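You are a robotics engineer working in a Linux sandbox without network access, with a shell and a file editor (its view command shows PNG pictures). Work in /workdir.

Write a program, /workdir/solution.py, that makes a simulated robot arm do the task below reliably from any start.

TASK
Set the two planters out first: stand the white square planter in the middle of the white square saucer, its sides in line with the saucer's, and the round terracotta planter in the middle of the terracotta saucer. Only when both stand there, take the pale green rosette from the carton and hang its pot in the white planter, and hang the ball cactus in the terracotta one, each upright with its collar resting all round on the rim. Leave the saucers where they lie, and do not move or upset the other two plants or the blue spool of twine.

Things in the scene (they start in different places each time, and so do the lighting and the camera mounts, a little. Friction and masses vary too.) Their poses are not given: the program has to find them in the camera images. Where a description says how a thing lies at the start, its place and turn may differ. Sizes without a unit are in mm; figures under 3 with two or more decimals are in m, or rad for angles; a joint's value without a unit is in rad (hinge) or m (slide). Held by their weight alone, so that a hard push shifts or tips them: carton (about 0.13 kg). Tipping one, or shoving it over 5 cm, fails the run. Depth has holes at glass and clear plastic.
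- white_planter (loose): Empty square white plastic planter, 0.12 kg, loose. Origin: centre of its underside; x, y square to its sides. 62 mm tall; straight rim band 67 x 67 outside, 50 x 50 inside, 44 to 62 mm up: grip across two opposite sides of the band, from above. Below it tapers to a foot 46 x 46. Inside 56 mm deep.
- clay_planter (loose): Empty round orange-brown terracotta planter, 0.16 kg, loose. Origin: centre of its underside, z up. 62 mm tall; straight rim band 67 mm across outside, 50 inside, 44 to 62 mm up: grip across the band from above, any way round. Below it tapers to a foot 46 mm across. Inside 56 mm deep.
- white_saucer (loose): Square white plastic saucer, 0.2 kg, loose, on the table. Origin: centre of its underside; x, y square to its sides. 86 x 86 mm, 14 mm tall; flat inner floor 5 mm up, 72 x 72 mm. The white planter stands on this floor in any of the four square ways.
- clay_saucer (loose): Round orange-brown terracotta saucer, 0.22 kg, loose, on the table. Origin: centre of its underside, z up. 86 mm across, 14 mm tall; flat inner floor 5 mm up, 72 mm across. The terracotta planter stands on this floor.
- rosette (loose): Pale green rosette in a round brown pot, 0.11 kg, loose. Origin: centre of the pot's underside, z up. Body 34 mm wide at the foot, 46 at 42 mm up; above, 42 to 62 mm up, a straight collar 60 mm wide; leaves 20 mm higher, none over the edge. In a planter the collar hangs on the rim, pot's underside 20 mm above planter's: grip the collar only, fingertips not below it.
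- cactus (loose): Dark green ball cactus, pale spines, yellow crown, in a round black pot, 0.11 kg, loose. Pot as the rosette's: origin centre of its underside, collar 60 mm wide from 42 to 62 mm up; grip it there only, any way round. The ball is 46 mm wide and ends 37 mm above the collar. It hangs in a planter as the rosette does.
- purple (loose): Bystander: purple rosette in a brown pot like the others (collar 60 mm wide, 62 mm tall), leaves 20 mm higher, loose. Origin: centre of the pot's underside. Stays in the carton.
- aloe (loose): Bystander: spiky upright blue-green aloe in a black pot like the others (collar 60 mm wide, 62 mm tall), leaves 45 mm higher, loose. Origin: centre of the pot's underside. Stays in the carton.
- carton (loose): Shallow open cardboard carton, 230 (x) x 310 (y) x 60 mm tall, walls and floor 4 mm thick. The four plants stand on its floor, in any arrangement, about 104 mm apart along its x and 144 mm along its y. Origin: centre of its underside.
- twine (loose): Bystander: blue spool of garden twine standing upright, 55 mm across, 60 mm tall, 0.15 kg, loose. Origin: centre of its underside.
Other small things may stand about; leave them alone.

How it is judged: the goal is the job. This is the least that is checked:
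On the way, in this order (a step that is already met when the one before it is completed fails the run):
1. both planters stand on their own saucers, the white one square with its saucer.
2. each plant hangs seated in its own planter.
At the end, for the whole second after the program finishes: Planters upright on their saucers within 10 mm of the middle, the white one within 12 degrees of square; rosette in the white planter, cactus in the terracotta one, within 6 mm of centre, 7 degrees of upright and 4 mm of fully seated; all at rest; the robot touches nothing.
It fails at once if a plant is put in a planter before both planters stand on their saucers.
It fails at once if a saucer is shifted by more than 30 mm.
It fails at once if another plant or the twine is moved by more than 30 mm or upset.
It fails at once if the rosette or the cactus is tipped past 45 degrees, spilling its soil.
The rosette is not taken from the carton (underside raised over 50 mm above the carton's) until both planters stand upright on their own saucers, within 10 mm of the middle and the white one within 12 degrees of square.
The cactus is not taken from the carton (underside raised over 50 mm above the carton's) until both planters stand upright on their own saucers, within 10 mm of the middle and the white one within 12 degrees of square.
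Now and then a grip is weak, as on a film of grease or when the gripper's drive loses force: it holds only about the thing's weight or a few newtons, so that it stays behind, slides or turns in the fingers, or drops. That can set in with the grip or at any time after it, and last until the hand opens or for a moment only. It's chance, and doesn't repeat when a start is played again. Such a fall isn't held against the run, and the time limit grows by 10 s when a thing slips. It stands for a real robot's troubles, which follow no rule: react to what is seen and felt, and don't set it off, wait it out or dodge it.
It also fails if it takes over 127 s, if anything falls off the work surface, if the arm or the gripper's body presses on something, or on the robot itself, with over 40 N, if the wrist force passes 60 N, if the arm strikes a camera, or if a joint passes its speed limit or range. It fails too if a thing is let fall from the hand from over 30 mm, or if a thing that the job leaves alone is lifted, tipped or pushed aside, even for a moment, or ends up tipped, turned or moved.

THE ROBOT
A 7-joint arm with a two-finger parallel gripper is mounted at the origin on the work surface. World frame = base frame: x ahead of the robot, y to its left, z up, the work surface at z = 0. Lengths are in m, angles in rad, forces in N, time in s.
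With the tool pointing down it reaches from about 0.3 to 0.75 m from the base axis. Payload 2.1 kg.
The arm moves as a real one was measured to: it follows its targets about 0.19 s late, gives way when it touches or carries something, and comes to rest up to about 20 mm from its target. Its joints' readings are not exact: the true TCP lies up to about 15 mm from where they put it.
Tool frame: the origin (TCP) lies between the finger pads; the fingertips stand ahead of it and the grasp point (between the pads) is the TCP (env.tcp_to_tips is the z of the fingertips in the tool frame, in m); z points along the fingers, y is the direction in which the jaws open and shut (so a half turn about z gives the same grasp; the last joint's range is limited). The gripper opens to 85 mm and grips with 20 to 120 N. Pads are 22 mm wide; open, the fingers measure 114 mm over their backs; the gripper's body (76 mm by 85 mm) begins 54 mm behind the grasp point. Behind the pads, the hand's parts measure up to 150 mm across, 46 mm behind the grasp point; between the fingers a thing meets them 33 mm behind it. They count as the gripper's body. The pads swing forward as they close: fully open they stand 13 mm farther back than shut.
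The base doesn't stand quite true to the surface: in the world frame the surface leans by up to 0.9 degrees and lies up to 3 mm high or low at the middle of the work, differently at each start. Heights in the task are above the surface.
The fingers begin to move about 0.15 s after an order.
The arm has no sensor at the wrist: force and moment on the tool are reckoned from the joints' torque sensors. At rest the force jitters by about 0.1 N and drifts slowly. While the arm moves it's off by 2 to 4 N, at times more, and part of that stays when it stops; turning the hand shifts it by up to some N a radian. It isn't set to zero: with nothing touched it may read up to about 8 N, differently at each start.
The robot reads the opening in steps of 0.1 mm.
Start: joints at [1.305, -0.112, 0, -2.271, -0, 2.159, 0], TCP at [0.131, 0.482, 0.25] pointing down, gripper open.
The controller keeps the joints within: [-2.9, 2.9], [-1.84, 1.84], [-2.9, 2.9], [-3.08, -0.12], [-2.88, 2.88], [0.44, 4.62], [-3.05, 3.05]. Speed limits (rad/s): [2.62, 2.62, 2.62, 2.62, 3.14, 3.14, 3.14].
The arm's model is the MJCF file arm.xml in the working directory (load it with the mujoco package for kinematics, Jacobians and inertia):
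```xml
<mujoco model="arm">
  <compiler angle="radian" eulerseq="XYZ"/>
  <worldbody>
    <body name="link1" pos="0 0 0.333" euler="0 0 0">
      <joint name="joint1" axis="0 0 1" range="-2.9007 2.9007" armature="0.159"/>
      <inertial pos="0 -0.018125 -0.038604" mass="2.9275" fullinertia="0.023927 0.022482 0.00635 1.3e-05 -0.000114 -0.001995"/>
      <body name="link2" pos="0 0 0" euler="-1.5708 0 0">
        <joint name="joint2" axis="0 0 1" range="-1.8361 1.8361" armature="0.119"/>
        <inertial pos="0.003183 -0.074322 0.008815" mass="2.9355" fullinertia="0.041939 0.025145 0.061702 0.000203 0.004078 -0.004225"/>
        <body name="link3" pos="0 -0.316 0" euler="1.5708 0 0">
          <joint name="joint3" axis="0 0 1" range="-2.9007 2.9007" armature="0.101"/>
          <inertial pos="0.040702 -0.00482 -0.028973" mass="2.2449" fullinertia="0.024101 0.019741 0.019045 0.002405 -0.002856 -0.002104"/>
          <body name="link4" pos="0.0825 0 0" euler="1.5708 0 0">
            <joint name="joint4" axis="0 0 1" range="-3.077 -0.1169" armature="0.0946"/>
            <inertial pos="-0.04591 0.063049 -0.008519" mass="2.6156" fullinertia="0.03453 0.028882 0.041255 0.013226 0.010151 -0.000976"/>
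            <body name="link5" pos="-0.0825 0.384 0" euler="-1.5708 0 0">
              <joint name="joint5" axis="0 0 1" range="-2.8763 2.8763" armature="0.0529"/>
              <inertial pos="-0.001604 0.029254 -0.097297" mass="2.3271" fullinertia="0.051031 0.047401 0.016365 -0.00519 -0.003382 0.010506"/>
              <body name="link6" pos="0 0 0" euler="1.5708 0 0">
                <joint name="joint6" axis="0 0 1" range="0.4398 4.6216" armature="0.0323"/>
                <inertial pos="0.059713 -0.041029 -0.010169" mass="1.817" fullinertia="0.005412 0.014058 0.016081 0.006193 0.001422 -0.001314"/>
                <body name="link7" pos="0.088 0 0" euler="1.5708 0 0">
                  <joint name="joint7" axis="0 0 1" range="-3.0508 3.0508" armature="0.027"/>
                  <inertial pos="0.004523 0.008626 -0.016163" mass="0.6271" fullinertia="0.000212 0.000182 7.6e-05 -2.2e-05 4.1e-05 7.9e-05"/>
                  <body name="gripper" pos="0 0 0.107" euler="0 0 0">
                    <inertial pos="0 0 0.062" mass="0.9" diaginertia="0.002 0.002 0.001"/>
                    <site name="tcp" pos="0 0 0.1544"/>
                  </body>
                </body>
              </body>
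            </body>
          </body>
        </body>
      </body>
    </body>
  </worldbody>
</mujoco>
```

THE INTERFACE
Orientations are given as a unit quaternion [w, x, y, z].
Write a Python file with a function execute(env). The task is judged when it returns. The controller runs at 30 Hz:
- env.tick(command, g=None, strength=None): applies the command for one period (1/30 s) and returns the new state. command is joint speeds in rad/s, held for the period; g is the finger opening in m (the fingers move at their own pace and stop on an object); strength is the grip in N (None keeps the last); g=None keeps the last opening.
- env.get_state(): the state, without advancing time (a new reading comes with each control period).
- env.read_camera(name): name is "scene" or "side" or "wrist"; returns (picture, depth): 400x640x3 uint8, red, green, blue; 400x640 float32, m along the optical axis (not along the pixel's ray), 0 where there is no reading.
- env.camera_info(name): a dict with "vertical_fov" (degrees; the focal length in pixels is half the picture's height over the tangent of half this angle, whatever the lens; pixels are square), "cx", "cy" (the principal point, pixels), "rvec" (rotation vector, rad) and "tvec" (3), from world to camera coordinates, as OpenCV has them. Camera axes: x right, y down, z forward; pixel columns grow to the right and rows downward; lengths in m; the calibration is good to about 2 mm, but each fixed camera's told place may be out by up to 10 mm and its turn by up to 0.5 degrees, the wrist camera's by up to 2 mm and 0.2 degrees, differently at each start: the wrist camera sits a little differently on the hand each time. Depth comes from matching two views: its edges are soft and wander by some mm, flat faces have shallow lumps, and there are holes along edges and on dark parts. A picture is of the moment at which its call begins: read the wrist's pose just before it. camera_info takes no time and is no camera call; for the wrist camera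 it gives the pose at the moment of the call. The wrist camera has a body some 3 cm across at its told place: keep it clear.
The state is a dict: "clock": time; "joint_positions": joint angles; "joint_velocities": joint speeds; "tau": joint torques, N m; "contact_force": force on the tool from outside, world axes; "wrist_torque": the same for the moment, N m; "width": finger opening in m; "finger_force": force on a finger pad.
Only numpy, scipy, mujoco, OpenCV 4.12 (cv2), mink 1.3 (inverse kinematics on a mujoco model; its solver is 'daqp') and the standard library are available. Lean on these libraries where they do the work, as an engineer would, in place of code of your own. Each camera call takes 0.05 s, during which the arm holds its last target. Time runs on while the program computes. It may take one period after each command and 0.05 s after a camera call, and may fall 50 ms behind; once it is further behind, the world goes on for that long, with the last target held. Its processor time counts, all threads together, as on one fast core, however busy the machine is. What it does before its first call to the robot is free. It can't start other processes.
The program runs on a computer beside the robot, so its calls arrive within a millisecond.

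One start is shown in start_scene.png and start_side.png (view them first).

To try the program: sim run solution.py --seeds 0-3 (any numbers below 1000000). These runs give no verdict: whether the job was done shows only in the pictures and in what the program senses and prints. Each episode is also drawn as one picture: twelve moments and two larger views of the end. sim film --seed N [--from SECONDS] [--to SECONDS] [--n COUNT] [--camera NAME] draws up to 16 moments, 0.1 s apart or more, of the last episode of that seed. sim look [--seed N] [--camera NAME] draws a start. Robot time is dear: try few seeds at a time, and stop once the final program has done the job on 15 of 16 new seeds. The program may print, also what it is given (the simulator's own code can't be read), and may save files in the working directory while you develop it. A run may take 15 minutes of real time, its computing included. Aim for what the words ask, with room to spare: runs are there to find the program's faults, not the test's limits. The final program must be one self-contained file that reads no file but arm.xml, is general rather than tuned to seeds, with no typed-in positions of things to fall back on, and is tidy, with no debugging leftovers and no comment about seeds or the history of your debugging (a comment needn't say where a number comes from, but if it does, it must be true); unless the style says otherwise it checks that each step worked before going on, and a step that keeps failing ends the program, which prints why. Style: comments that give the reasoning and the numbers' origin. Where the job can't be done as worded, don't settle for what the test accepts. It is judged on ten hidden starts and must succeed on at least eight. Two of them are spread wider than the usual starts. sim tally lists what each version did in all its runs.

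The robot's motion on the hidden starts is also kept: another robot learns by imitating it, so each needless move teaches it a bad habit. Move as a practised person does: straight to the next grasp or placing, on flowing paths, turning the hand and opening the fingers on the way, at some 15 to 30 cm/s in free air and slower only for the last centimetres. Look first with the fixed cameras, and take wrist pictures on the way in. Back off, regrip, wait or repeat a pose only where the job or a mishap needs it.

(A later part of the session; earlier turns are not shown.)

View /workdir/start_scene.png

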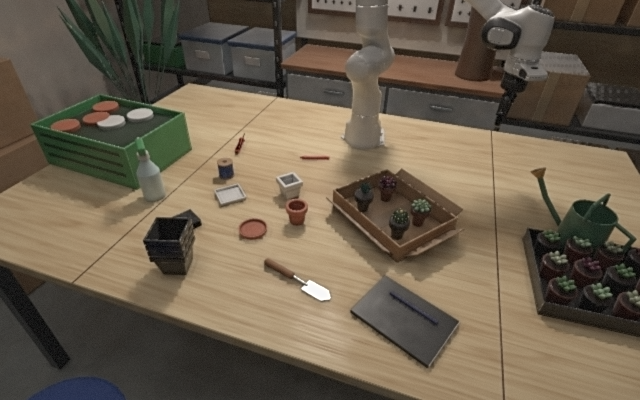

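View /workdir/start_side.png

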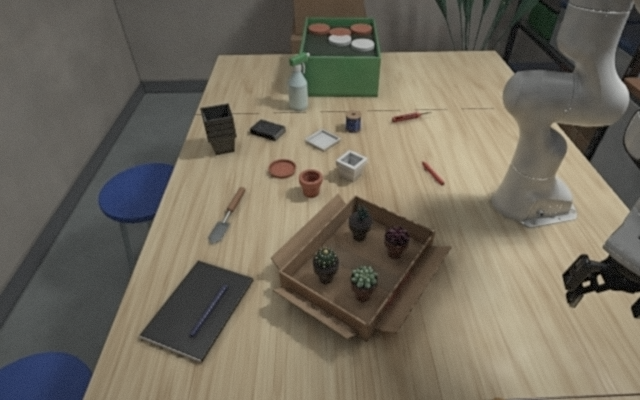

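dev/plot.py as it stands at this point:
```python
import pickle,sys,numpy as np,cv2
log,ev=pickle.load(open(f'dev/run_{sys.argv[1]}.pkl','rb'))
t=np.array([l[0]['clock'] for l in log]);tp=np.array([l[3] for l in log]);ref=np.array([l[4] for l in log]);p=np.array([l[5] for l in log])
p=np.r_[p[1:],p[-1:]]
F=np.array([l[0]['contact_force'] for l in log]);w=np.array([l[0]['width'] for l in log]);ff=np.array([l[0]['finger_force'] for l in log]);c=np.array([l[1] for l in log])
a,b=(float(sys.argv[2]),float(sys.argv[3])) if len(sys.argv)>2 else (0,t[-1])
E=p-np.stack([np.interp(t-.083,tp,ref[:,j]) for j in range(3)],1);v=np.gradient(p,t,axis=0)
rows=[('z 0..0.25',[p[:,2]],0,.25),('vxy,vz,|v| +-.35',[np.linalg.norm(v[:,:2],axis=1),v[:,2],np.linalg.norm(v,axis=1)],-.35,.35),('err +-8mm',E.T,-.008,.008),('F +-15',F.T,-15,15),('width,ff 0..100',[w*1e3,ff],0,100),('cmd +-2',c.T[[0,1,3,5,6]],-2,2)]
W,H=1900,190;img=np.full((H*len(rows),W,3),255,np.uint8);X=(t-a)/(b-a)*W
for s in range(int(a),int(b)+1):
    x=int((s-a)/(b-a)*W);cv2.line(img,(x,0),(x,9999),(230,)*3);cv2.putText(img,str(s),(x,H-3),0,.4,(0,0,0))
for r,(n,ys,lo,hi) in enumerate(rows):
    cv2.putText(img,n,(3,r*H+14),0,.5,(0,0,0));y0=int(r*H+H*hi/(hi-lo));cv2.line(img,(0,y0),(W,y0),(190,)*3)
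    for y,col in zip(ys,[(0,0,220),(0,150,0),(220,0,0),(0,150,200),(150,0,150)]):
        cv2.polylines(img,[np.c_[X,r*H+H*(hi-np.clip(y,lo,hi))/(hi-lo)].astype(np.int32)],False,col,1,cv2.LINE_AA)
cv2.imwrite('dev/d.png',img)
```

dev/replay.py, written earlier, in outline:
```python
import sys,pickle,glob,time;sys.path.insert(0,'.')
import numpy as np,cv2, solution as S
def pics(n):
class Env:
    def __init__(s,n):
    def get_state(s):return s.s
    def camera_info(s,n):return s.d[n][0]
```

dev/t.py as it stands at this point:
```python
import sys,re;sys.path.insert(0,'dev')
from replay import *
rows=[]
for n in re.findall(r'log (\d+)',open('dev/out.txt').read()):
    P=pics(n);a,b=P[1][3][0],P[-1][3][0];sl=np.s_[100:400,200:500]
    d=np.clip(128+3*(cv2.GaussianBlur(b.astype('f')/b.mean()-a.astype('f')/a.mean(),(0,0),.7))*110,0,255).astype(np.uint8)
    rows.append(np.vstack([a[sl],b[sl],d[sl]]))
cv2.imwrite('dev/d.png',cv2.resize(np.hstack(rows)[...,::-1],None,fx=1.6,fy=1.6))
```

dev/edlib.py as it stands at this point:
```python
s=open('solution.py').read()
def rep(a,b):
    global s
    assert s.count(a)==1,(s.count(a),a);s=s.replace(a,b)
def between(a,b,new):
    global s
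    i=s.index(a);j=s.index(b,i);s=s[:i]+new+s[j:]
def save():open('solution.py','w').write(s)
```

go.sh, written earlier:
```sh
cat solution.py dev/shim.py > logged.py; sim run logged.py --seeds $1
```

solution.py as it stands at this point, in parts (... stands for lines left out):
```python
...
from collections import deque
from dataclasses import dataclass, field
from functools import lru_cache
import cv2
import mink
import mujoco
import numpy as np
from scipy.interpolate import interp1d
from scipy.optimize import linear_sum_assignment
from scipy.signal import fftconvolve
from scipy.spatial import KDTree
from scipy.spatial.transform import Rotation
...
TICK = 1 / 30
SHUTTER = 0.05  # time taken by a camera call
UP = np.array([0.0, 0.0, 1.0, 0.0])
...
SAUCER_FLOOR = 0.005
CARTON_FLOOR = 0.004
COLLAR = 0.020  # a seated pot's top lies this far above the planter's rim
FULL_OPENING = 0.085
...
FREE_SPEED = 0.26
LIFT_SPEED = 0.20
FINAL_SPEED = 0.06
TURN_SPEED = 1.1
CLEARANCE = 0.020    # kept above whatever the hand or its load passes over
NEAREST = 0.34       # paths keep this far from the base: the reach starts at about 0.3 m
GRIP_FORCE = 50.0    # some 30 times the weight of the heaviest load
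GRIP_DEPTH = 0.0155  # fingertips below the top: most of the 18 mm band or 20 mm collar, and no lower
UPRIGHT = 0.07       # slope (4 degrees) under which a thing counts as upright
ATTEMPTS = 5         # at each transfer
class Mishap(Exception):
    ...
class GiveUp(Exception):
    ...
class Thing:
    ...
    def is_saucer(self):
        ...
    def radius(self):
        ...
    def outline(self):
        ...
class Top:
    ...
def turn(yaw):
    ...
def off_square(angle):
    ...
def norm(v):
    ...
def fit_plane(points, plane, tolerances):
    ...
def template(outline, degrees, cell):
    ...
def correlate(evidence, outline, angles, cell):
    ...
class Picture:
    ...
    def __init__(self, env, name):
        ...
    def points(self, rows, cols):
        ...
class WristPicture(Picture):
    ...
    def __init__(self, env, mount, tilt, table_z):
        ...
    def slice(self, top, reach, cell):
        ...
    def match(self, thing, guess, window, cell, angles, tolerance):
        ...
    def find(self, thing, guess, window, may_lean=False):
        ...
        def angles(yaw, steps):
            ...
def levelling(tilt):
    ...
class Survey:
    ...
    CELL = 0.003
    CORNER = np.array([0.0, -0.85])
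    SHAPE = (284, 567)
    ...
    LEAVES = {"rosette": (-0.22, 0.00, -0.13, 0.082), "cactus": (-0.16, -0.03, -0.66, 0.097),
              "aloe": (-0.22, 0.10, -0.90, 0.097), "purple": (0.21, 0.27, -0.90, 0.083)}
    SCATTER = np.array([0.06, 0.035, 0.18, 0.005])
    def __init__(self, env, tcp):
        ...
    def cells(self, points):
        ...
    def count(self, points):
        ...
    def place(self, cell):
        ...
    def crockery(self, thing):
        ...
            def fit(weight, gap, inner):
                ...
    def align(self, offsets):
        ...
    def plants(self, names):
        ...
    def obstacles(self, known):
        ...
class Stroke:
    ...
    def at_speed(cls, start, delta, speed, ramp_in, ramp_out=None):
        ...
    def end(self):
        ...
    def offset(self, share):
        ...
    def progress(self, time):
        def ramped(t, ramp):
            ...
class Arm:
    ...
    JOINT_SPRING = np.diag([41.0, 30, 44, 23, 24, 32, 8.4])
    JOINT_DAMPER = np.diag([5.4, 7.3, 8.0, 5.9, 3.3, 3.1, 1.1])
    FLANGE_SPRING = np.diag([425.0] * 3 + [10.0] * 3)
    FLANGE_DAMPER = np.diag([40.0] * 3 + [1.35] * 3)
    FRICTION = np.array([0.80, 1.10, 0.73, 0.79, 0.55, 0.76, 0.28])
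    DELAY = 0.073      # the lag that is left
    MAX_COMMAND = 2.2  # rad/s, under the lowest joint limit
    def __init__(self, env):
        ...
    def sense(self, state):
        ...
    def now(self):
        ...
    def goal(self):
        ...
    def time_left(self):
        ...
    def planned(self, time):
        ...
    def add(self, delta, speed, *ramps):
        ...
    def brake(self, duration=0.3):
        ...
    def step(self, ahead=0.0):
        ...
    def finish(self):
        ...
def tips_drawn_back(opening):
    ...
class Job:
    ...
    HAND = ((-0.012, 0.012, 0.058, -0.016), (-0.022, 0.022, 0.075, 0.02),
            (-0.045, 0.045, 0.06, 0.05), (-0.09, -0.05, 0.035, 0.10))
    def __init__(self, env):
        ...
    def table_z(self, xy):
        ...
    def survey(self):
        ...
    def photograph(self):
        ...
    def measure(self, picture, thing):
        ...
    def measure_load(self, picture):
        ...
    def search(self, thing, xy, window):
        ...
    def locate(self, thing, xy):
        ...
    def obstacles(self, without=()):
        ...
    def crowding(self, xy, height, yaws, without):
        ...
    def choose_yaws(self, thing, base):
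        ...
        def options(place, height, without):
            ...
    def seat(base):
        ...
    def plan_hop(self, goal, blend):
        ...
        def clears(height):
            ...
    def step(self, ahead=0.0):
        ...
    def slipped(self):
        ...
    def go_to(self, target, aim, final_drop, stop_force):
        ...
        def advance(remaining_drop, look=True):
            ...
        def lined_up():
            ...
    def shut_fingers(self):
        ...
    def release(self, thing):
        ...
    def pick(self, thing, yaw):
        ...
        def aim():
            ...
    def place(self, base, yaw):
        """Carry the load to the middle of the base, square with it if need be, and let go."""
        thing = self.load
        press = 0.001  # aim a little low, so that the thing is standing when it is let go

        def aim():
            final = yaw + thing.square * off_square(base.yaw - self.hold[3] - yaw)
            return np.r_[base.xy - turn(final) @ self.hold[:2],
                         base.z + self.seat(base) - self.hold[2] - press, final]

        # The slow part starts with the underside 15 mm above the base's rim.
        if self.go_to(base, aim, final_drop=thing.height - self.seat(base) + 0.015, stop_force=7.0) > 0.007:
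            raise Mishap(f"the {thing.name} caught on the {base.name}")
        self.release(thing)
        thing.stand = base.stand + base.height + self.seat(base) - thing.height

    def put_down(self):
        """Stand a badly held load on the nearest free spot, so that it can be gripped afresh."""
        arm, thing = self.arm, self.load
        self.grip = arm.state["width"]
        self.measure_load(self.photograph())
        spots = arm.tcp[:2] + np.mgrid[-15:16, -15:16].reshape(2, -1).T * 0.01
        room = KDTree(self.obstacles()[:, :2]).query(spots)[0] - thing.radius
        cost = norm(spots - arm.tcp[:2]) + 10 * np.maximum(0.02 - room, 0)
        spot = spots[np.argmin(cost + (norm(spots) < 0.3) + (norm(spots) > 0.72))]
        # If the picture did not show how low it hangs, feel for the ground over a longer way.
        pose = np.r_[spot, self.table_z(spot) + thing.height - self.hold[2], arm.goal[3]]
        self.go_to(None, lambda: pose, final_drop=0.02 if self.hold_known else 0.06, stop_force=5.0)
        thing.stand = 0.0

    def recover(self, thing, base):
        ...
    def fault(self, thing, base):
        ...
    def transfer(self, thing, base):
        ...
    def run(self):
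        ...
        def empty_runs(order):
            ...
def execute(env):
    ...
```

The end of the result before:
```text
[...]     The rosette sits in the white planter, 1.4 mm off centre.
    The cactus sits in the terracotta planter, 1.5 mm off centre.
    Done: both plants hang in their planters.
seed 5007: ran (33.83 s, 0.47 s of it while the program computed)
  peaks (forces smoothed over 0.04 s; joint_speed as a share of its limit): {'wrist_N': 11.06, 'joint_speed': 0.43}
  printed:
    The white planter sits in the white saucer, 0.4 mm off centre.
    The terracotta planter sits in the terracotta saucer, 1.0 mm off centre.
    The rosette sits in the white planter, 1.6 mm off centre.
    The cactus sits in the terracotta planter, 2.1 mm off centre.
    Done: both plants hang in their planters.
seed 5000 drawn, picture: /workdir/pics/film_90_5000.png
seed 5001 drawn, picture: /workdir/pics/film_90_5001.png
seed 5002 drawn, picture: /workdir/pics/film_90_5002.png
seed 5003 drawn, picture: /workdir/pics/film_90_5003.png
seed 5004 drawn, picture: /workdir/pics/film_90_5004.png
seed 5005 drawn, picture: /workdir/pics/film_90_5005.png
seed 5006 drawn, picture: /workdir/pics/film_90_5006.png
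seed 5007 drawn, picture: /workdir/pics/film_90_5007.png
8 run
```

```bash
cd /workdir; sim film --seed 5000 --from 20.0 --to 23.0 --n 16 --camera wrist; sh go.sh 5000 > dev/out.txt; grep -v "sits in" dev/out.txt; n=$(grep -oP 'log \K\d+' dev/out.txt); python dev/plot.py $n 15 24; python -c "
import pickle;print('\n'.join(e for e in pickle.load(open('dev/run_$n.pkl','rb'))[1] if 19<float(e.split()[0])<23 or 'go_to' in e))"; ls -t pics | head -3
```

```text
picture: /workdir/pics/part_0_5000.png
seed 5000: ran (34.56 s, 0.62 s of it while the program computed)
  peaks (forces smoothed over 0.04 s; joint_speed as a share of its limit): {'wrist_N': 9.88, 'joint_speed': 0.44}
  printed:
      7.9 terracotta planter off 1.0 high 0.1 askew 0.0
      13.1 white planter off 0.5 high -0.1 askew 0.0
      22.4 rosette off 1.1 high 0.6 askew -0.0
      32.1 cactus off 1.1 high 0.3 askew 0.0
    Done: both plants hang in their planters.
    log 167822
seed 5000 drawn, picture: /workdir/pics/film_91_5000.png
1 run
0.54 go_to ('terracotta planter', 'end 4.94', 'short', 0.0, 'err', [0.2, 0.8, 0.5])
5.28 go_to ('terracotta saucer', 'end 7.56', 'short', 0.0, 'err', [0.3, 0.9, 1.0])
7.88 go_to ('white planter', 'end 10.28', 'short', 0.0, 'err', [-0.1, -0.3, 1.5])
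10.61 go_to ('white saucer', 'end 12.79', 'short', 0.0, 'err', [0.3, -0.6, 1.3])
13.11 go_to ('rosette', 'end 17.16', 'short', 0.0, 'err', [0.9, -0.3, 1.2])
19.69 measure_load ([-2.0, -1.0, 0.7, 69.7], True, array([0.2, 0. ]))
20.14 measure ('white planter', False, [640.7, -131.8, 74.1], 46.0, 'tcp', [588.5, -8.5, 196.0], 'tab', [6.7, 29.5, -13.9])
20.14 measure_load ([-1.5, -1.0, 0.5, 70.0], True, array([-0.3,  0. ]))
20.46 measure ('white planter', False, [640.7, -131.8, 74.1], 46.0, 'tcp', [620.5, -83.3, 176.5], 'tab', [7.2, 27.6, -17.9])
20.46 measure_load ([-1.7, -0.8, 0.5, 69.8], True, array([ 0.1, -0. ]))
20.77 measure ('white planter', True, [640.2, -132.6, 74.4], 45.5, 'tcp', [639.3, -130.2, 155.0], 'tab', [7.5, 26.6, -19.9])
20.77 measure_load ([-1.7, -0.8, 0.5, 70.0], True, array([-0.1, -0. ]))
21.06 measure ('white planter', True, [640.2, -132.6, 74.4], 45.0, 'tcp', [640.7, -132.2, 149.1], 'tab', [7.5, 26.3, -19.5])
21.06 measure_load ([-2.3, -1.2, 0.6, 68.5], True, array([0.4, 0. ]))
21.38 measure ('white planter', True, [640.2, -132.6, 74.3], 45.0, 'tcp', [640.7, -133.4, 131.3], 'tab', [7.5, 26.6, -19.4])
21.38 measure_load ([-1.7, -0.8, 0.5, 67.8], True, array([-0.2,  0. ]))
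17.52 go_to ('white planter', 'end 22.11', 'short', 0.0, 'err', [0.5, 0.7, 1.4])
22.38 search ('rosette', True, [641.2, -132.2, 94.9, 25.5], array([-0., -0.]))
22.43 choose_yaws [-1.12 -1.12]
22.43 go_to ('cactus', 'end 26.56', 'short', 0.0, 'err', [0.5, -0.6, 1.2])
26.93 go_to ('terracotta planter', 'end 31.77', 'short', 0.0, 'err', [0.3, -0.4, 1.5])
film_91_5000.png
part_0_5000.png
film_90_5007.png
```

View /workdir/pics/part_0_5000.png

```bash
cd /workdir; python - <<'E'
import pickle,glob,numpy as np
o=[]
for f in glob.glob('dev/run_*.pkl'):
    log,ev=pickle.load(open(f,'rb'));t=np.array([l[0]['clock'] for l in log]);F=np.array([l[0]['contact_force'][2] for l in log]);z=np.array([l[5][2] for l in log]);z=np.r_[z[1:],z[-1]]
    for e in ev:
        if 'go_to' in e:
            te=float(e.split("'end ")[1].split("'")[0]);k=np.nonzero((t>te-1.1)&(t<=te)&(z>z[t<=te][-1]+.003))[0]
            if len(k):o.append(max(F[i]-F[max(i-19,0):i+1].min() for i in k))
print(len(o),np.percentile(o,[50,90,99]),np.sort(o)[-8:])
E
```

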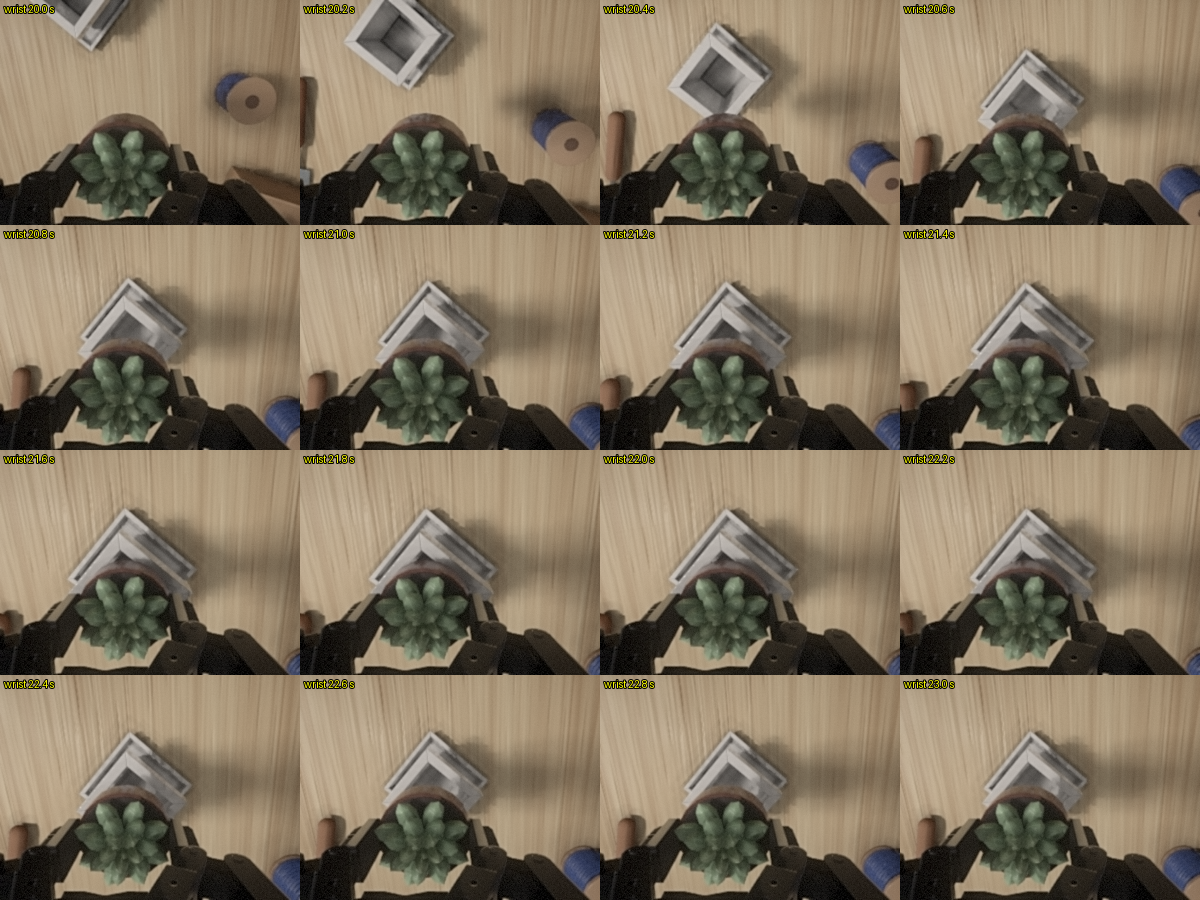

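```text
185 [2.68764953 3.55267575 4.73157246] [3.83630681 3.93907705 4.09099845 4.29362642 4.31744306 4.72743533
 4.75329242 5.09062008]
```

```bash
cd /workdir; cat > dev/t.py <<'E'
import sys;sys.path.insert(0,'dev')
from replay import *
e=Env('167822');j=S.Job(e);j.survey();o=[]
m=S.WristPicture.match
def mm(s,*a):
    r=m(s,*a);print('   ',a[3],r and (r.xy*1e3,round(r.z*1e3,1),np.degrees(r.slope),round(np.degrees(r.yaw),1),round(float(r.visible),2),round(float(r.quality),2)));return r
S.WristPicture.match=mm
for t,c,i,r in e.P[3:]:
    if c!='wrist':break
    l=[l for l in e.log if l[0]['clock']<=t+1e-3][-1];e.s=l[0];e.d[c]=(i,r);j.arm.sense(e.s);p=j.photograph()
    if 20<t<21:
        g=S.Top(np.array([.6407,-.1318]),p.table_z+.067,np.zeros(2));print(t);p.find(j.white_planter,g,.036)
        o.append(np.hstack([r[0][...,::-1],cv2.resize(cv2.applyColorMap(np.clip(128+p.slice(g,.08,.001)[1]*8000,0,255).astype(np.uint8),cv2.COLORMAP_TURBO),(400,400),interpolation=0)]))
cv2.imwrite('dev/d.png',np.vstack(o[:3]))
E
python dev/t.py
```

View /workdir/dev/d.png

```text
20.0917
    0.002 None
20.4083
    0.002 None
20.725
    0.002 (array([ 640.7, -131.8]), np.float64(74.6), array([-0.2, -0.9]), np.float64(45.0), 0.47, 0.87)
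    0.001 (array([ 640.2, -132.6]), np.float64(74.5), array([-0.1, -0.2]), np.float64(45.5), 0.49, 0.88)
```

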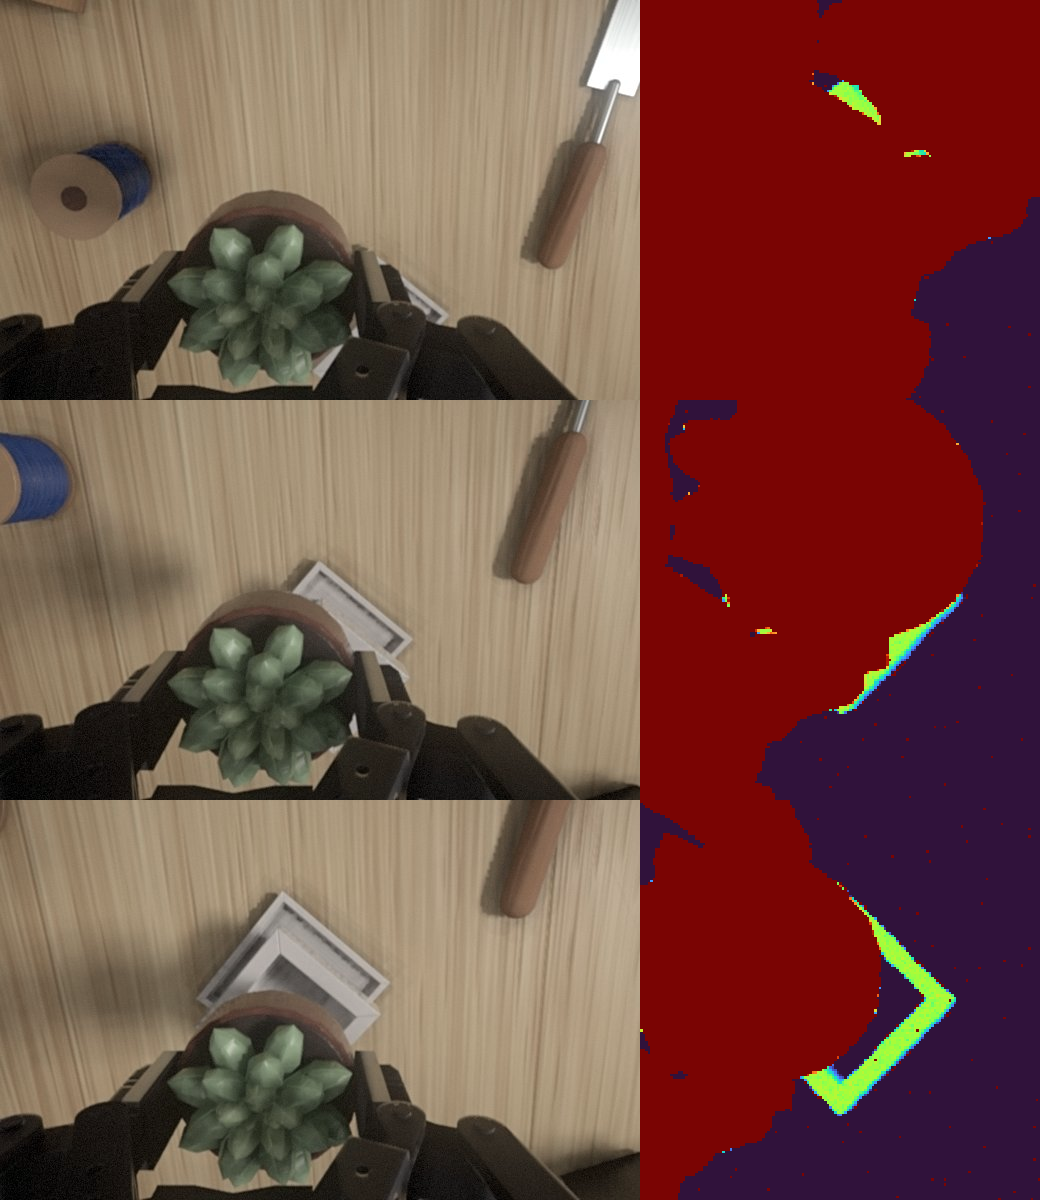

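```bash
cd /workdir; cat > dev/ed5.py <<'E'
from edlib import *
rep('''            raise Mishap(f"the {thing.name} caught on the {base.name}")
''','''            # An early touch is harmless if it only means that the load has slid down in the fingers.
            arm.finish()
            self.measure_load(self.photograph())
            if arm.tcp[2] - aim()[2] > 0.005:
                raise Mishap(f"the {thing.name} caught on the {base.name}")
''')
rep("        thing = self.load\n        press","        arm, thing = self.arm, self.load\n        press")
save()
E
PYTHONPATH=dev python dev/ed5.py; md5sum solution.py; sim run solution.py --seeds 6000-6007 | grep -v drawn | tee dev/f1.txt
```

```text
41138bfe70163811a2a21209b234707c  solution.py
seed 6000: ran (35.51 s, 0.42 s of it while the program computed)
  peaks (forces smoothed over 0.04 s; joint_speed as a share of its limit): {'wrist_N': 13.9, 'joint_speed': 0.54}
  printed:
    The white planter sits in the white saucer, 1.4 mm off centre.
    At 11.6 s the terracotta planter slipped from the fingers.
    The terracotta planter sits in the terracotta saucer, 0.7 mm off centre.
    The rosette sits in the white planter, 1.1 mm off centre.
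    The cactus sits in the terracotta planter, 1.4 mm off centre.
    Done: both plants hang in their planters.
seed 6001: ran (39.58 s, 0.49 s of it while the program computed)
  peaks (forces smoothed over 0.04 s; joint_speed as a share of its limit): {'wrist_N': 9.83, 'joint_speed': 0.34}
  printed:
    The white planter sits in the white saucer, 1.1 mm off centre.
    The terracotta planter sits in the terracotta saucer, 1.1 mm off centre.
    At 16.8 s the rosette slipped from the fingers.
    At 20.6 s the rosette slipped from the fingers.
    The rosette sits in the white planter, 1.5 mm off centre.
    The cactus sits in the terracotta planter, 1.4 mm off centre.
    Done: both plants hang in their planters.
seed 6002: ran (31.17 s, 0.44 s of it while the program computed)
  peaks (forces smoothed over 0.04 s; joint_speed as a share of its limit): {'wrist_N': 12.62, 'joint_speed': 0.46}
  printed:
    The terracotta planter sits in the terracotta saucer, 0.5 mm off centre.
    The white planter sits in the white saucer, 0.7 mm off centre.
    The rosette sits in the white planter, 1.1 mm off centre.
    The cactus sits in the terracotta planter, 0.7 mm off centre.
    Done: both plants hang in their planters.
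seed 6003: ran (29.42 s, 0.39 s of it while the program computed)
  peaks (forces smoothed over 0.04 s; joint_speed as a share of its limit): {'wrist_N': 11.18, 'joint_speed': 0.57}
  printed:
    The white planter sits in the white saucer, 0.3 mm off centre.
    The terracotta planter sits in the terracotta saucer, 1.1 mm off centre.
    The rosette sits in the white planter, 1.0 mm off centre.
    The cactus sits in the terracotta planter, 1.4 mm off centre.
    Done: both plants hang in their planters.
seed 6004: ran (35.43 s, 0.37 s of it while the program computed)
  peaks (forces smoothed over 0.04 s; joint_speed as a share of its limit): {'wrist_N': 11.23, 'joint_speed': 0.4}
  printed:
    The terracotta planter sits in the terracotta saucer, 1.0 mm off centre.
    The white planter sits in the white saucer, 0.5 mm off centre.
    The rosette sits in the white planter, 1.0 mm off centre.
    The cactus sits in the terracotta planter, 2.1 mm off centre.
    Done: both plants hang in their planters.
seed 6005: ran (34.45 s, 0.37 s of it while the program computed)
  peaks (forces smoothed over 0.04 s; joint_speed as a share of its limit): {'wrist_N': 10.58, 'joint_speed': 0.52}
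  printed:
    The white planter sits in the white saucer, 0.0 mm off centre.
    The terracotta planter sits in the terracotta saucer, 1.0 mm off centre.
    The rosette sits in the white planter, 2.2 mm off centre.
    The cactus sits in the terracotta planter, 0.7 mm off centre.
    Done: both plants hang in their planters.
seed 6006: ran (37.95 s, 0.43 s of it while the program computed)
  peaks (forces smoothed over 0.04 s; joint_speed as a share of its limit): {'wrist_N': 12.16, 'joint_speed': 0.35}
  printed:
    The white planter sits in the white saucer, 1.1 mm off centre.
    The terracotta planter sits in the terracotta saucer, 1.0 mm off centre.
    The rosette sits in the white planter, 1.5 mm off centre.
    At 28.0 s the cactus slipped from the fingers.
    The cactus sits in the terracotta planter, 1.1 mm off centre.
    Done: both plants hang in their planters.
seed 6007: ran (34.58 s, 0.54 s of it while the program computed)
  peaks (forces smoothed over 0.04 s; joint_speed as a share of its limit): {'wrist_N': 11.9, 'joint_speed': 0.42}
  printed:
    The white planter sits in the white saucer, 1.1 mm off centre.
    The terracotta planter sits in the terracotta saucer, 1.8 mm off centre.
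    The rosette sits in the white planter, 1.6 mm off centre.
    The cactus sits in the terracotta planter, 1.4 mm off centre.
    Done: both plants hang in their planters.
8 run
```

```bash
cd /workdir; sim run solution.py --seeds 6008-6015 | grep -v drawn | tee dev/f2.txt; python - <<'E'
import glob,cv2,numpy as np
T=[]
for s in range(6000,6016):
    im=cv2.imread(glob.glob(f'pics/film_*_{s}.png')[0]);t=im[745:1115,720:1080].copy();t=cv2.resize(t,None,fx=1.3,fy=1.3);cv2.putText(t,str(s),(5,20),0,.7,(0,255,255),2);T.append(t)
cv2.imwrite('dev/d.png',np.vstack([np.hstack(T[k:k+4]) for k in range(0,16,4)]))
E
sim film --seed 6001 --from 16.2 --to 21.4 --n 16 --camera wrist; sim film --seed 6006 --from 27.4 --to 30.4 --n 16 --camera wrist
```

View /workdir/dev/d.png

```text
seed 6008: ran (31.9 s, 0.37 s of it while the program computed)
  peaks (forces smoothed over 0.04 s; joint_speed as a share of its limit): {'wrist_N': 10.71, 'joint_speed': 0.35}
  printed:
    The terracotta planter sits in the terracotta saucer, 0.5 mm off centre.
    The white planter sits in the white saucer, 1.0 mm off centre.
    The rosette sits in the white planter, 1.6 mm off centre.
    The cactus sits in the terracotta planter, 2.1 mm off centre.
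    Done: both plants hang in their planters.
seed 6009: ran (31.37 s, 0.57 s of it while the program computed)
  peaks (forces smoothed over 0.04 s; joint_speed as a share of its limit): {'wrist_N': 10.56, 'joint_speed': 0.55}
  printed:
    The terracotta planter sits in the terracotta saucer, 1.0 mm off centre.
    The white planter sits in the white saucer, 0.0 mm off centre.
    The rosette sits in the white planter, 0.5 mm off centre.
    The cactus sits in the terracotta planter, 1.6 mm off centre.
    Done: both plants hang in their planters.
seed 6010: ran (33.13 s, 0.52 s of it while the program computed)
  peaks (forces smoothed over 0.04 s; joint_speed as a share of its limit): {'wrist_N': 11.89, 'joint_speed': 0.46}
  printed:
    The terracotta planter sits in the terracotta saucer, 1.0 mm off centre.
    The white planter sits in the white saucer, 1.4 mm off centre.
    The rosette sits in the white planter, 0.7 mm off centre.
    The cactus sits in the terracotta planter, 2.7 mm off centre.
    Done: both plants hang in their planters.
seed 6011: ran (32.06 s, 0.44 s of it while the program computed)
  peaks (forces smoothed over 0.04 s; joint_speed as a share of its limit): {'wrist_N': 11.19, 'joint_speed': 0.43}
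  printed:
    The terracotta planter sits in the terracotta saucer, 0.5 mm off centre.
    The white planter sits in the white saucer, 0.4 mm off centre.
    The rosette sits in the white planter, 0.7 mm off centre.
    The cactus sits in the terracotta planter, 0.7 mm off centre.
    Done: both plants hang in their planters.
seed 6012: ran (31.82 s, 0.24 s of it while the program computed)
  peaks (forces smoothed over 0.04 s; joint_speed as a share of its limit): {'wrist_N': 10.2, 'joint_speed': 0.58}
  printed:
    The white planter sits in the white saucer, 1.0 mm off centre.
    The terracotta planter sits in the terracotta saucer, 1.0 mm off centre.
    The rosette sits in the white planter, 0.5 mm off centre.
    The cactus sits in the terracotta planter, 1.1 mm off centre.
    Done: both plants hang in their planters.
seed 6013: ran (30.55 s, 0.32 s of it while the program computed)
  peaks (forces smoothed over 0.04 s; joint_speed as a share of its limit): {'wrist_N': 11.47, 'joint_speed': 0.39}
  printed:
    The terracotta planter sits in the terracotta saucer, 1.5 mm off centre.
    The white planter sits in the white saucer, 1.1 mm off centre.
    The rosette sits in the white planter, 1.1 mm off centre.
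    The cactus sits in the terracotta planter, 1.1 mm off centre.
    Done: both plants hang in their planters.
seed 6014: ran (33.02 s, 0.28 s of it while the program computed)
  peaks (forces smoothed over 0.04 s; joint_speed as a share of its limit): {'wrist_N': 11.65, 'joint_speed': 0.31}
  printed:
    The white planter sits in the white saucer, 1.1 mm off centre.
    The terracotta planter sits in the terracotta saucer, 0.5 mm off centre.
    The rosette sits in the white planter, 1.8 mm off centre.
    The cactus sits in the terracotta planter, 1.5 mm off centre.
    Done: both plants hang in their planters.
seed 6015: ran (33.47 s, 0.33 s of it while the program computed)
  peaks (forces smoothed over 0.04 s; joint_speed as a share of its limit): {'wrist_N': 12.49, 'joint_speed': 0.33}
  printed:
    The white planter sits in the white saucer, 0.0 mm off centre.
    The terracotta planter sits in the terracotta saucer, 0.5 mm off centre.
    The rosette sits in the white planter, 0.5 mm off centre.
    The cactus sits in the terracotta planter, 0.7 mm off centre.
    Done: both plants hang in their planters.
8 run
picture: /workdir/pics/part_1_6001.png
picture: /workdir/pics/part_2_6006.png
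```

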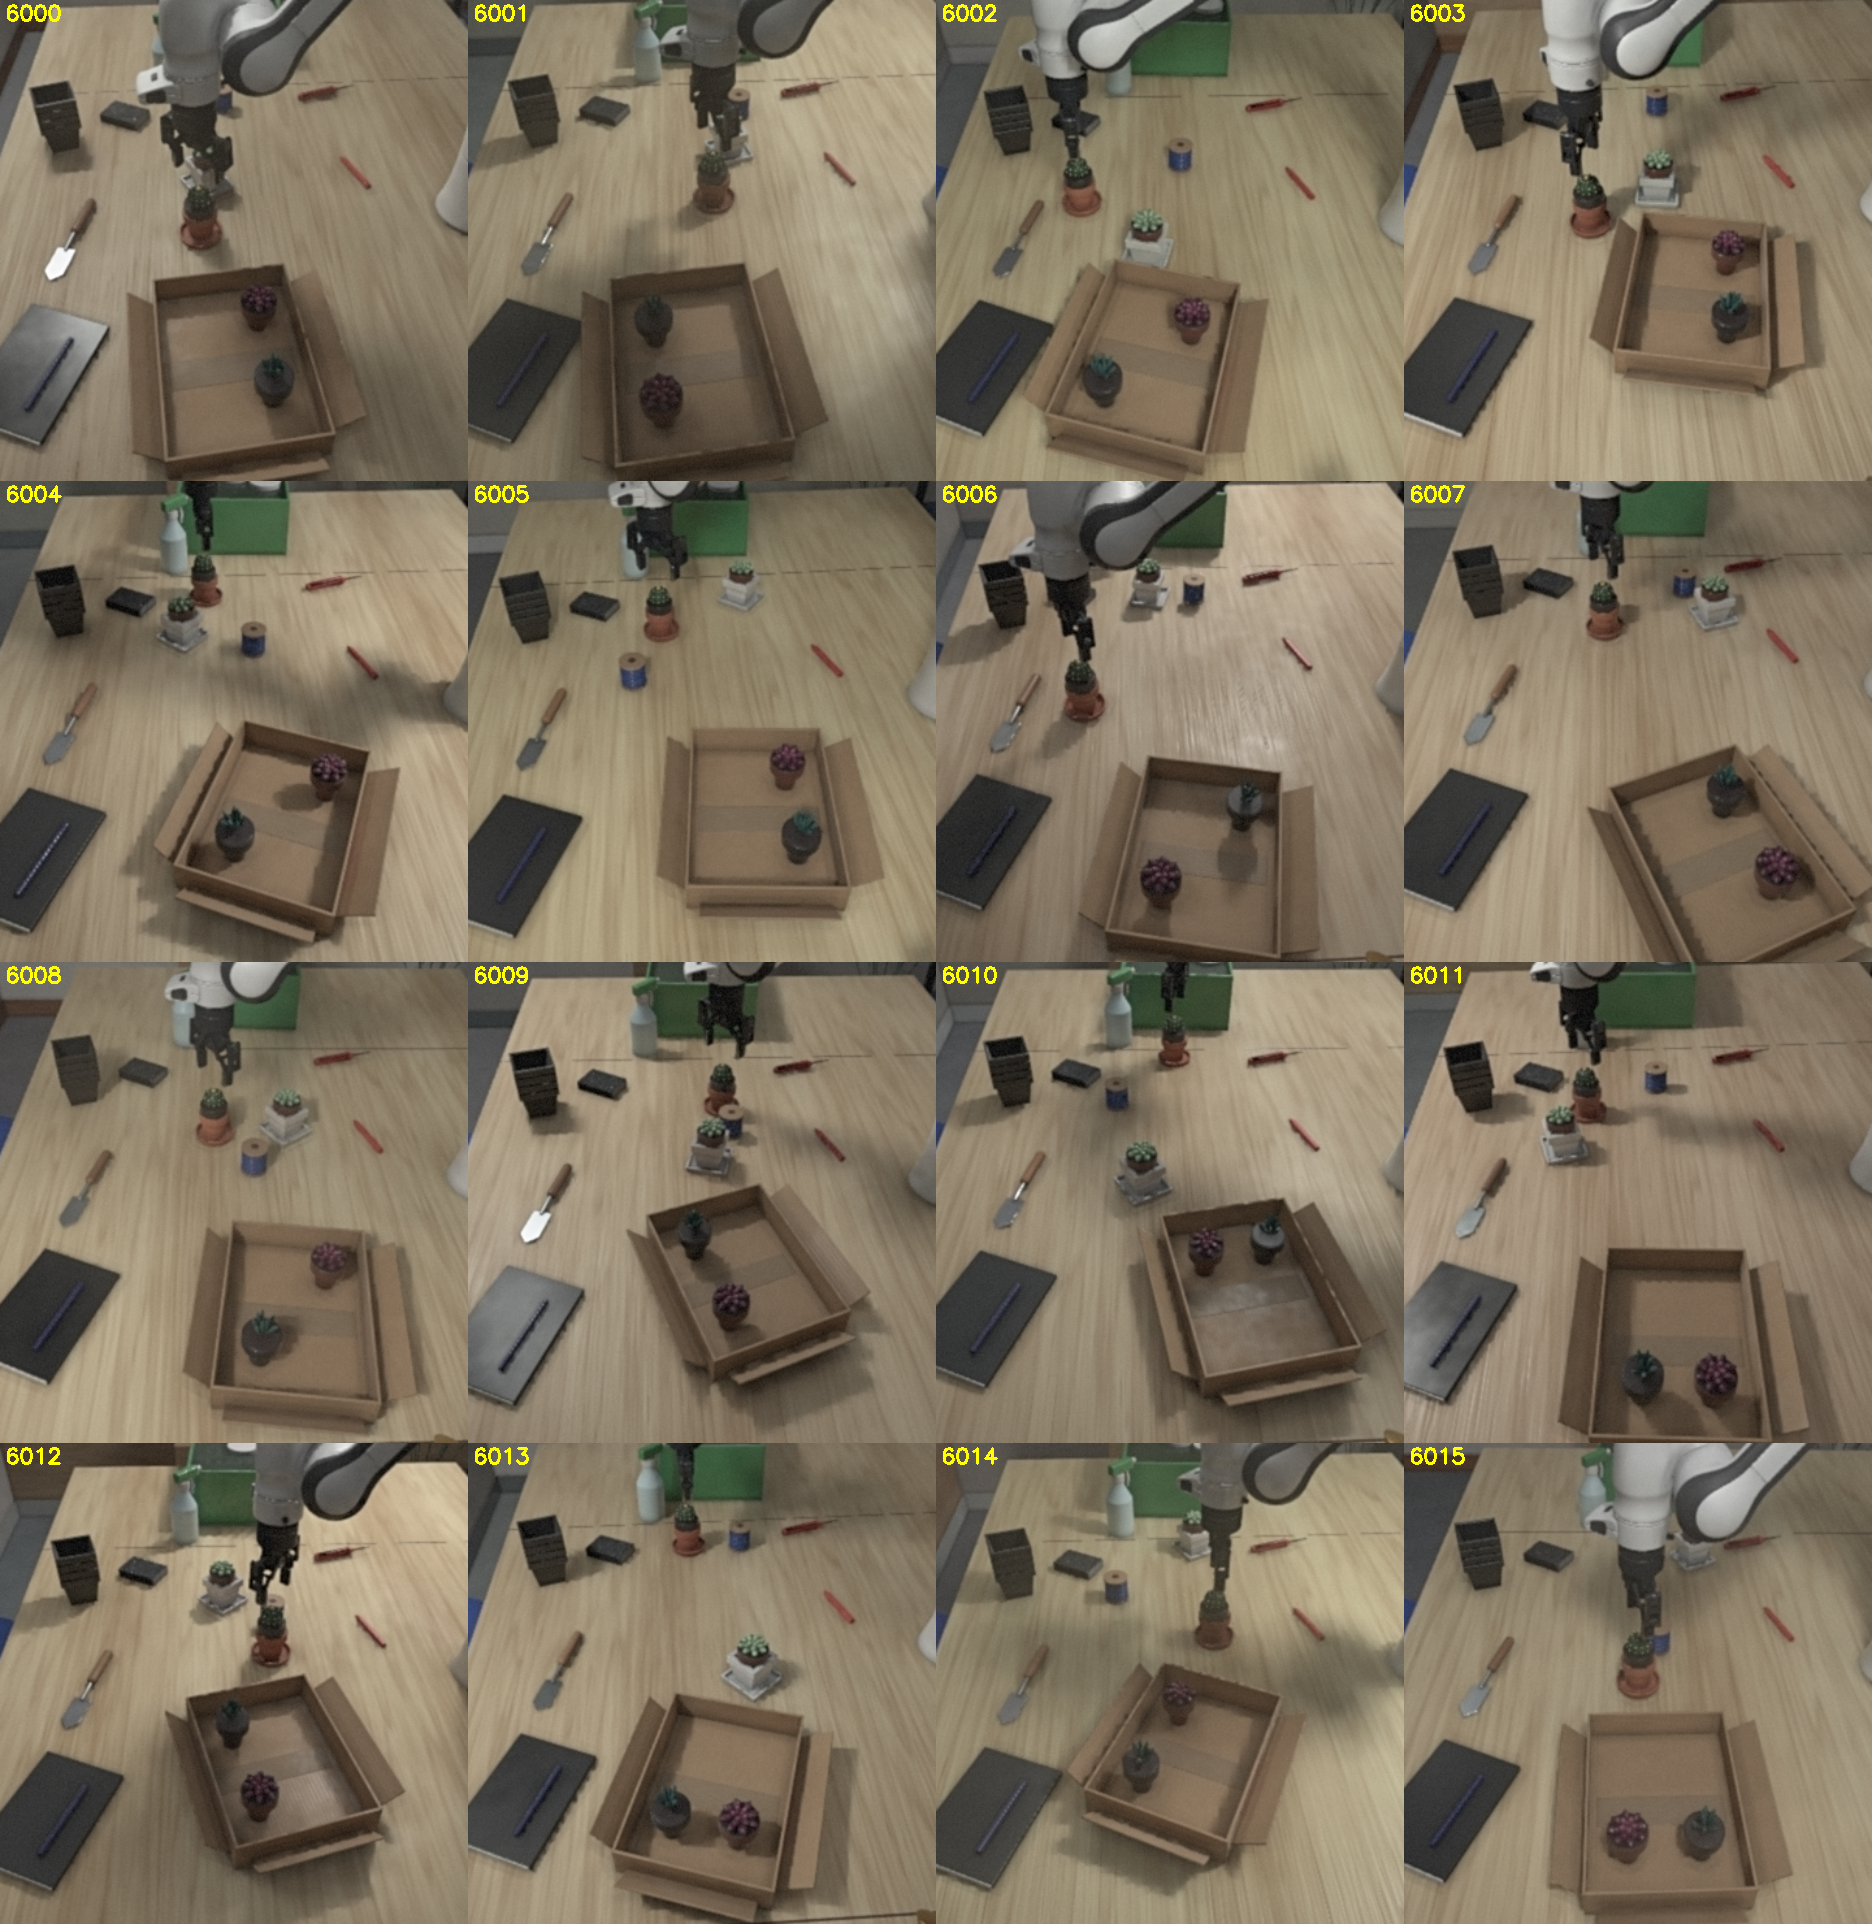

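View /workdir/pics/part_1_6001.png

View /workdir/pics/part_2_6006.png

```bash
cd /workdir; sim tally solution.py | tail -12; rm -f logged.py droptest.py cap.py ident.py go.sh; md5sum solution.py; grep -n -i -E "seed|debug|open\(|pickle" solution.py; wc -l solution.py; ls
```

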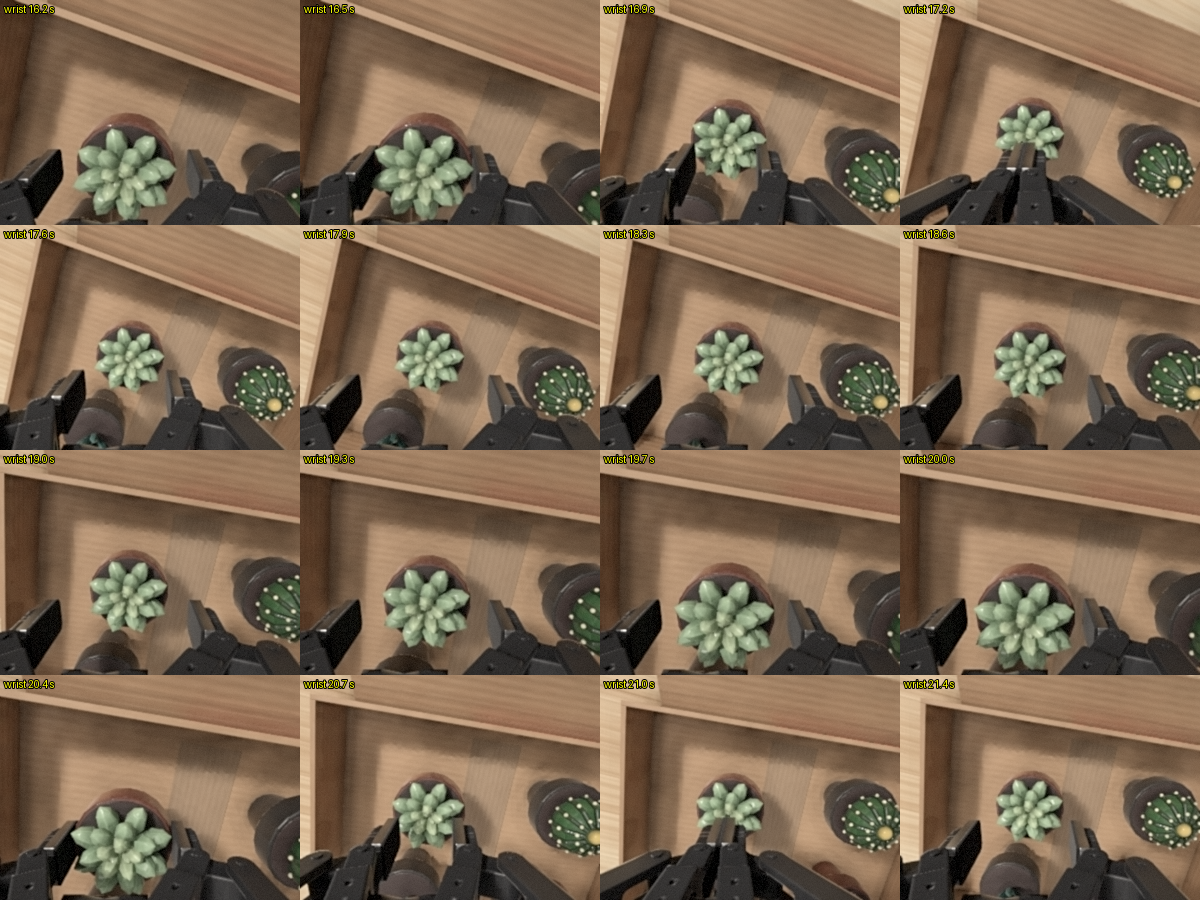

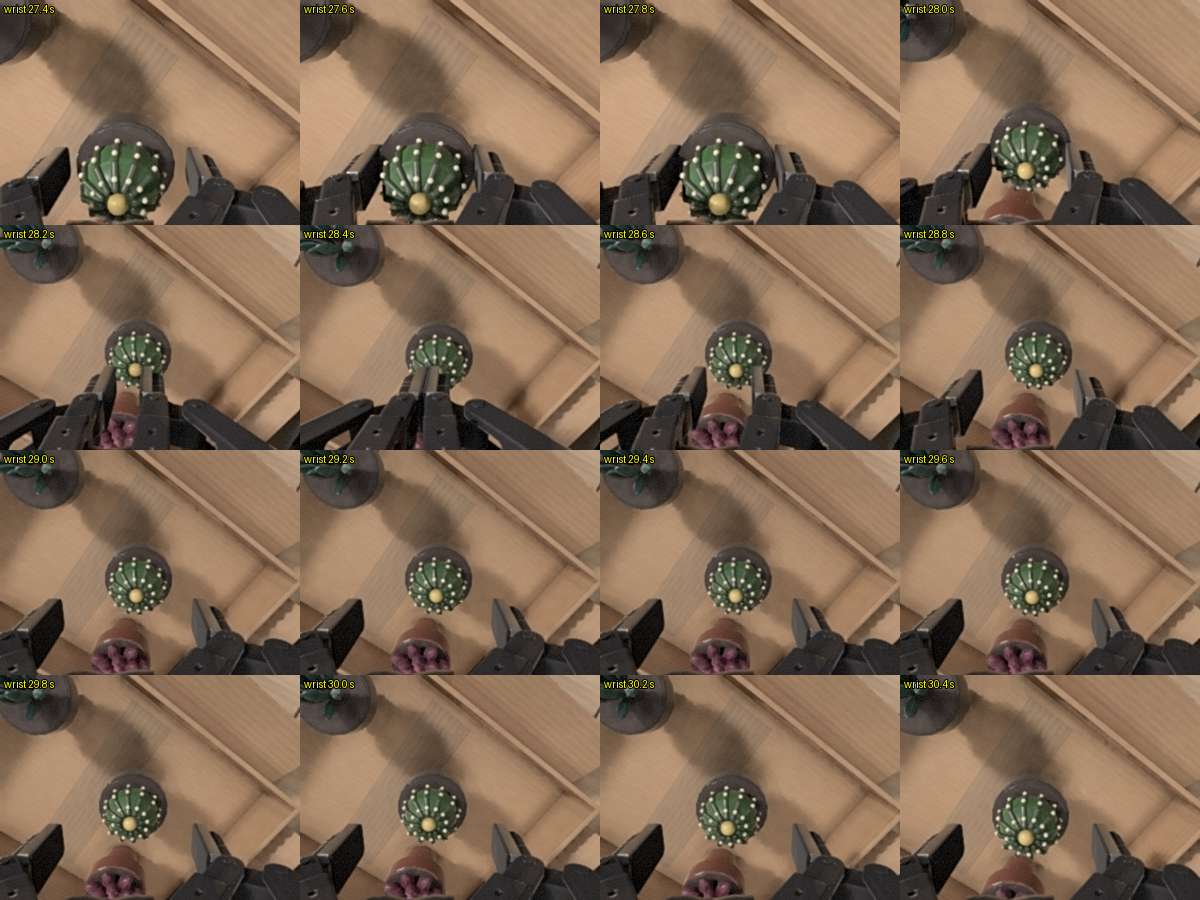

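```text
version 2, ident.py: 1 runs, on seeds 0; peak wrist force 1 N, highest fall 0 mm, largest shift of a thing to be left alone 0 mm
version 3, logged.py: 1 runs, on seeds 0; peak wrist force 11 N, highest fall 0 mm, largest shift of a thing to be left alone 0 mm
version 4, logged.py: 4 runs, on seeds 1-4; peak wrist force 13 N, highest fall 0 mm, largest shift of a thing to be left alone 0 mm
version 5, logged.py: 8 runs, on seeds 5-12; peak wrist force 13 N, highest fall 0 mm, largest shift of a thing to be left alone 0 mm
version 6, cap.py: 48 runs, on seeds 100-147; peak wrist force 0 N, highest fall 0 mm, largest shift of a thing to be left alone 0 mm
version 7, logged.py: 3 runs, on seeds 5,10,12; peak wrist force 12 N, highest fall 0 mm, largest shift of a thing to be left alone 0 mm
version 8, droptest.py: 4 runs, on seeds 20-23; peak wrist force 12 N, highest fall 47 mm, largest shift of a thing to be left alone 19 mm
version 9, droptest.py: 1 runs, on seeds 24; peak wrist force 11 N, highest fall 0 mm, largest shift of a thing to be left alone 0 mm
version 10, logged.py: 4 runs, on seeds 101,107,110,129; peak wrist force 12 N, highest fall 0 mm, largest shift of a thing to be left alone 0 mm
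version 11, solution.py: 8 runs, on seeds 5000-5007; peak wrist force 12 N, highest fall 0 mm, largest shift of a thing to be left alone 0 mm
version 12, logged.py: 1 runs, on seeds 5000; peak wrist force 10 N, highest fall 0 mm, largest shift of a thing to be left alone 0 mm
version 13, solution.py as it stands: 16 runs, on seeds 6000-6015; peak wrist force 14 N, highest fall 11 mm, largest shift of a thing to be left alone 0 mm
41138bfe70163811a2a21209b234707c  solution.py
1008 solution.py
arm.xml
dev
pics
solution.py
start_scene.png
start_side.png
```

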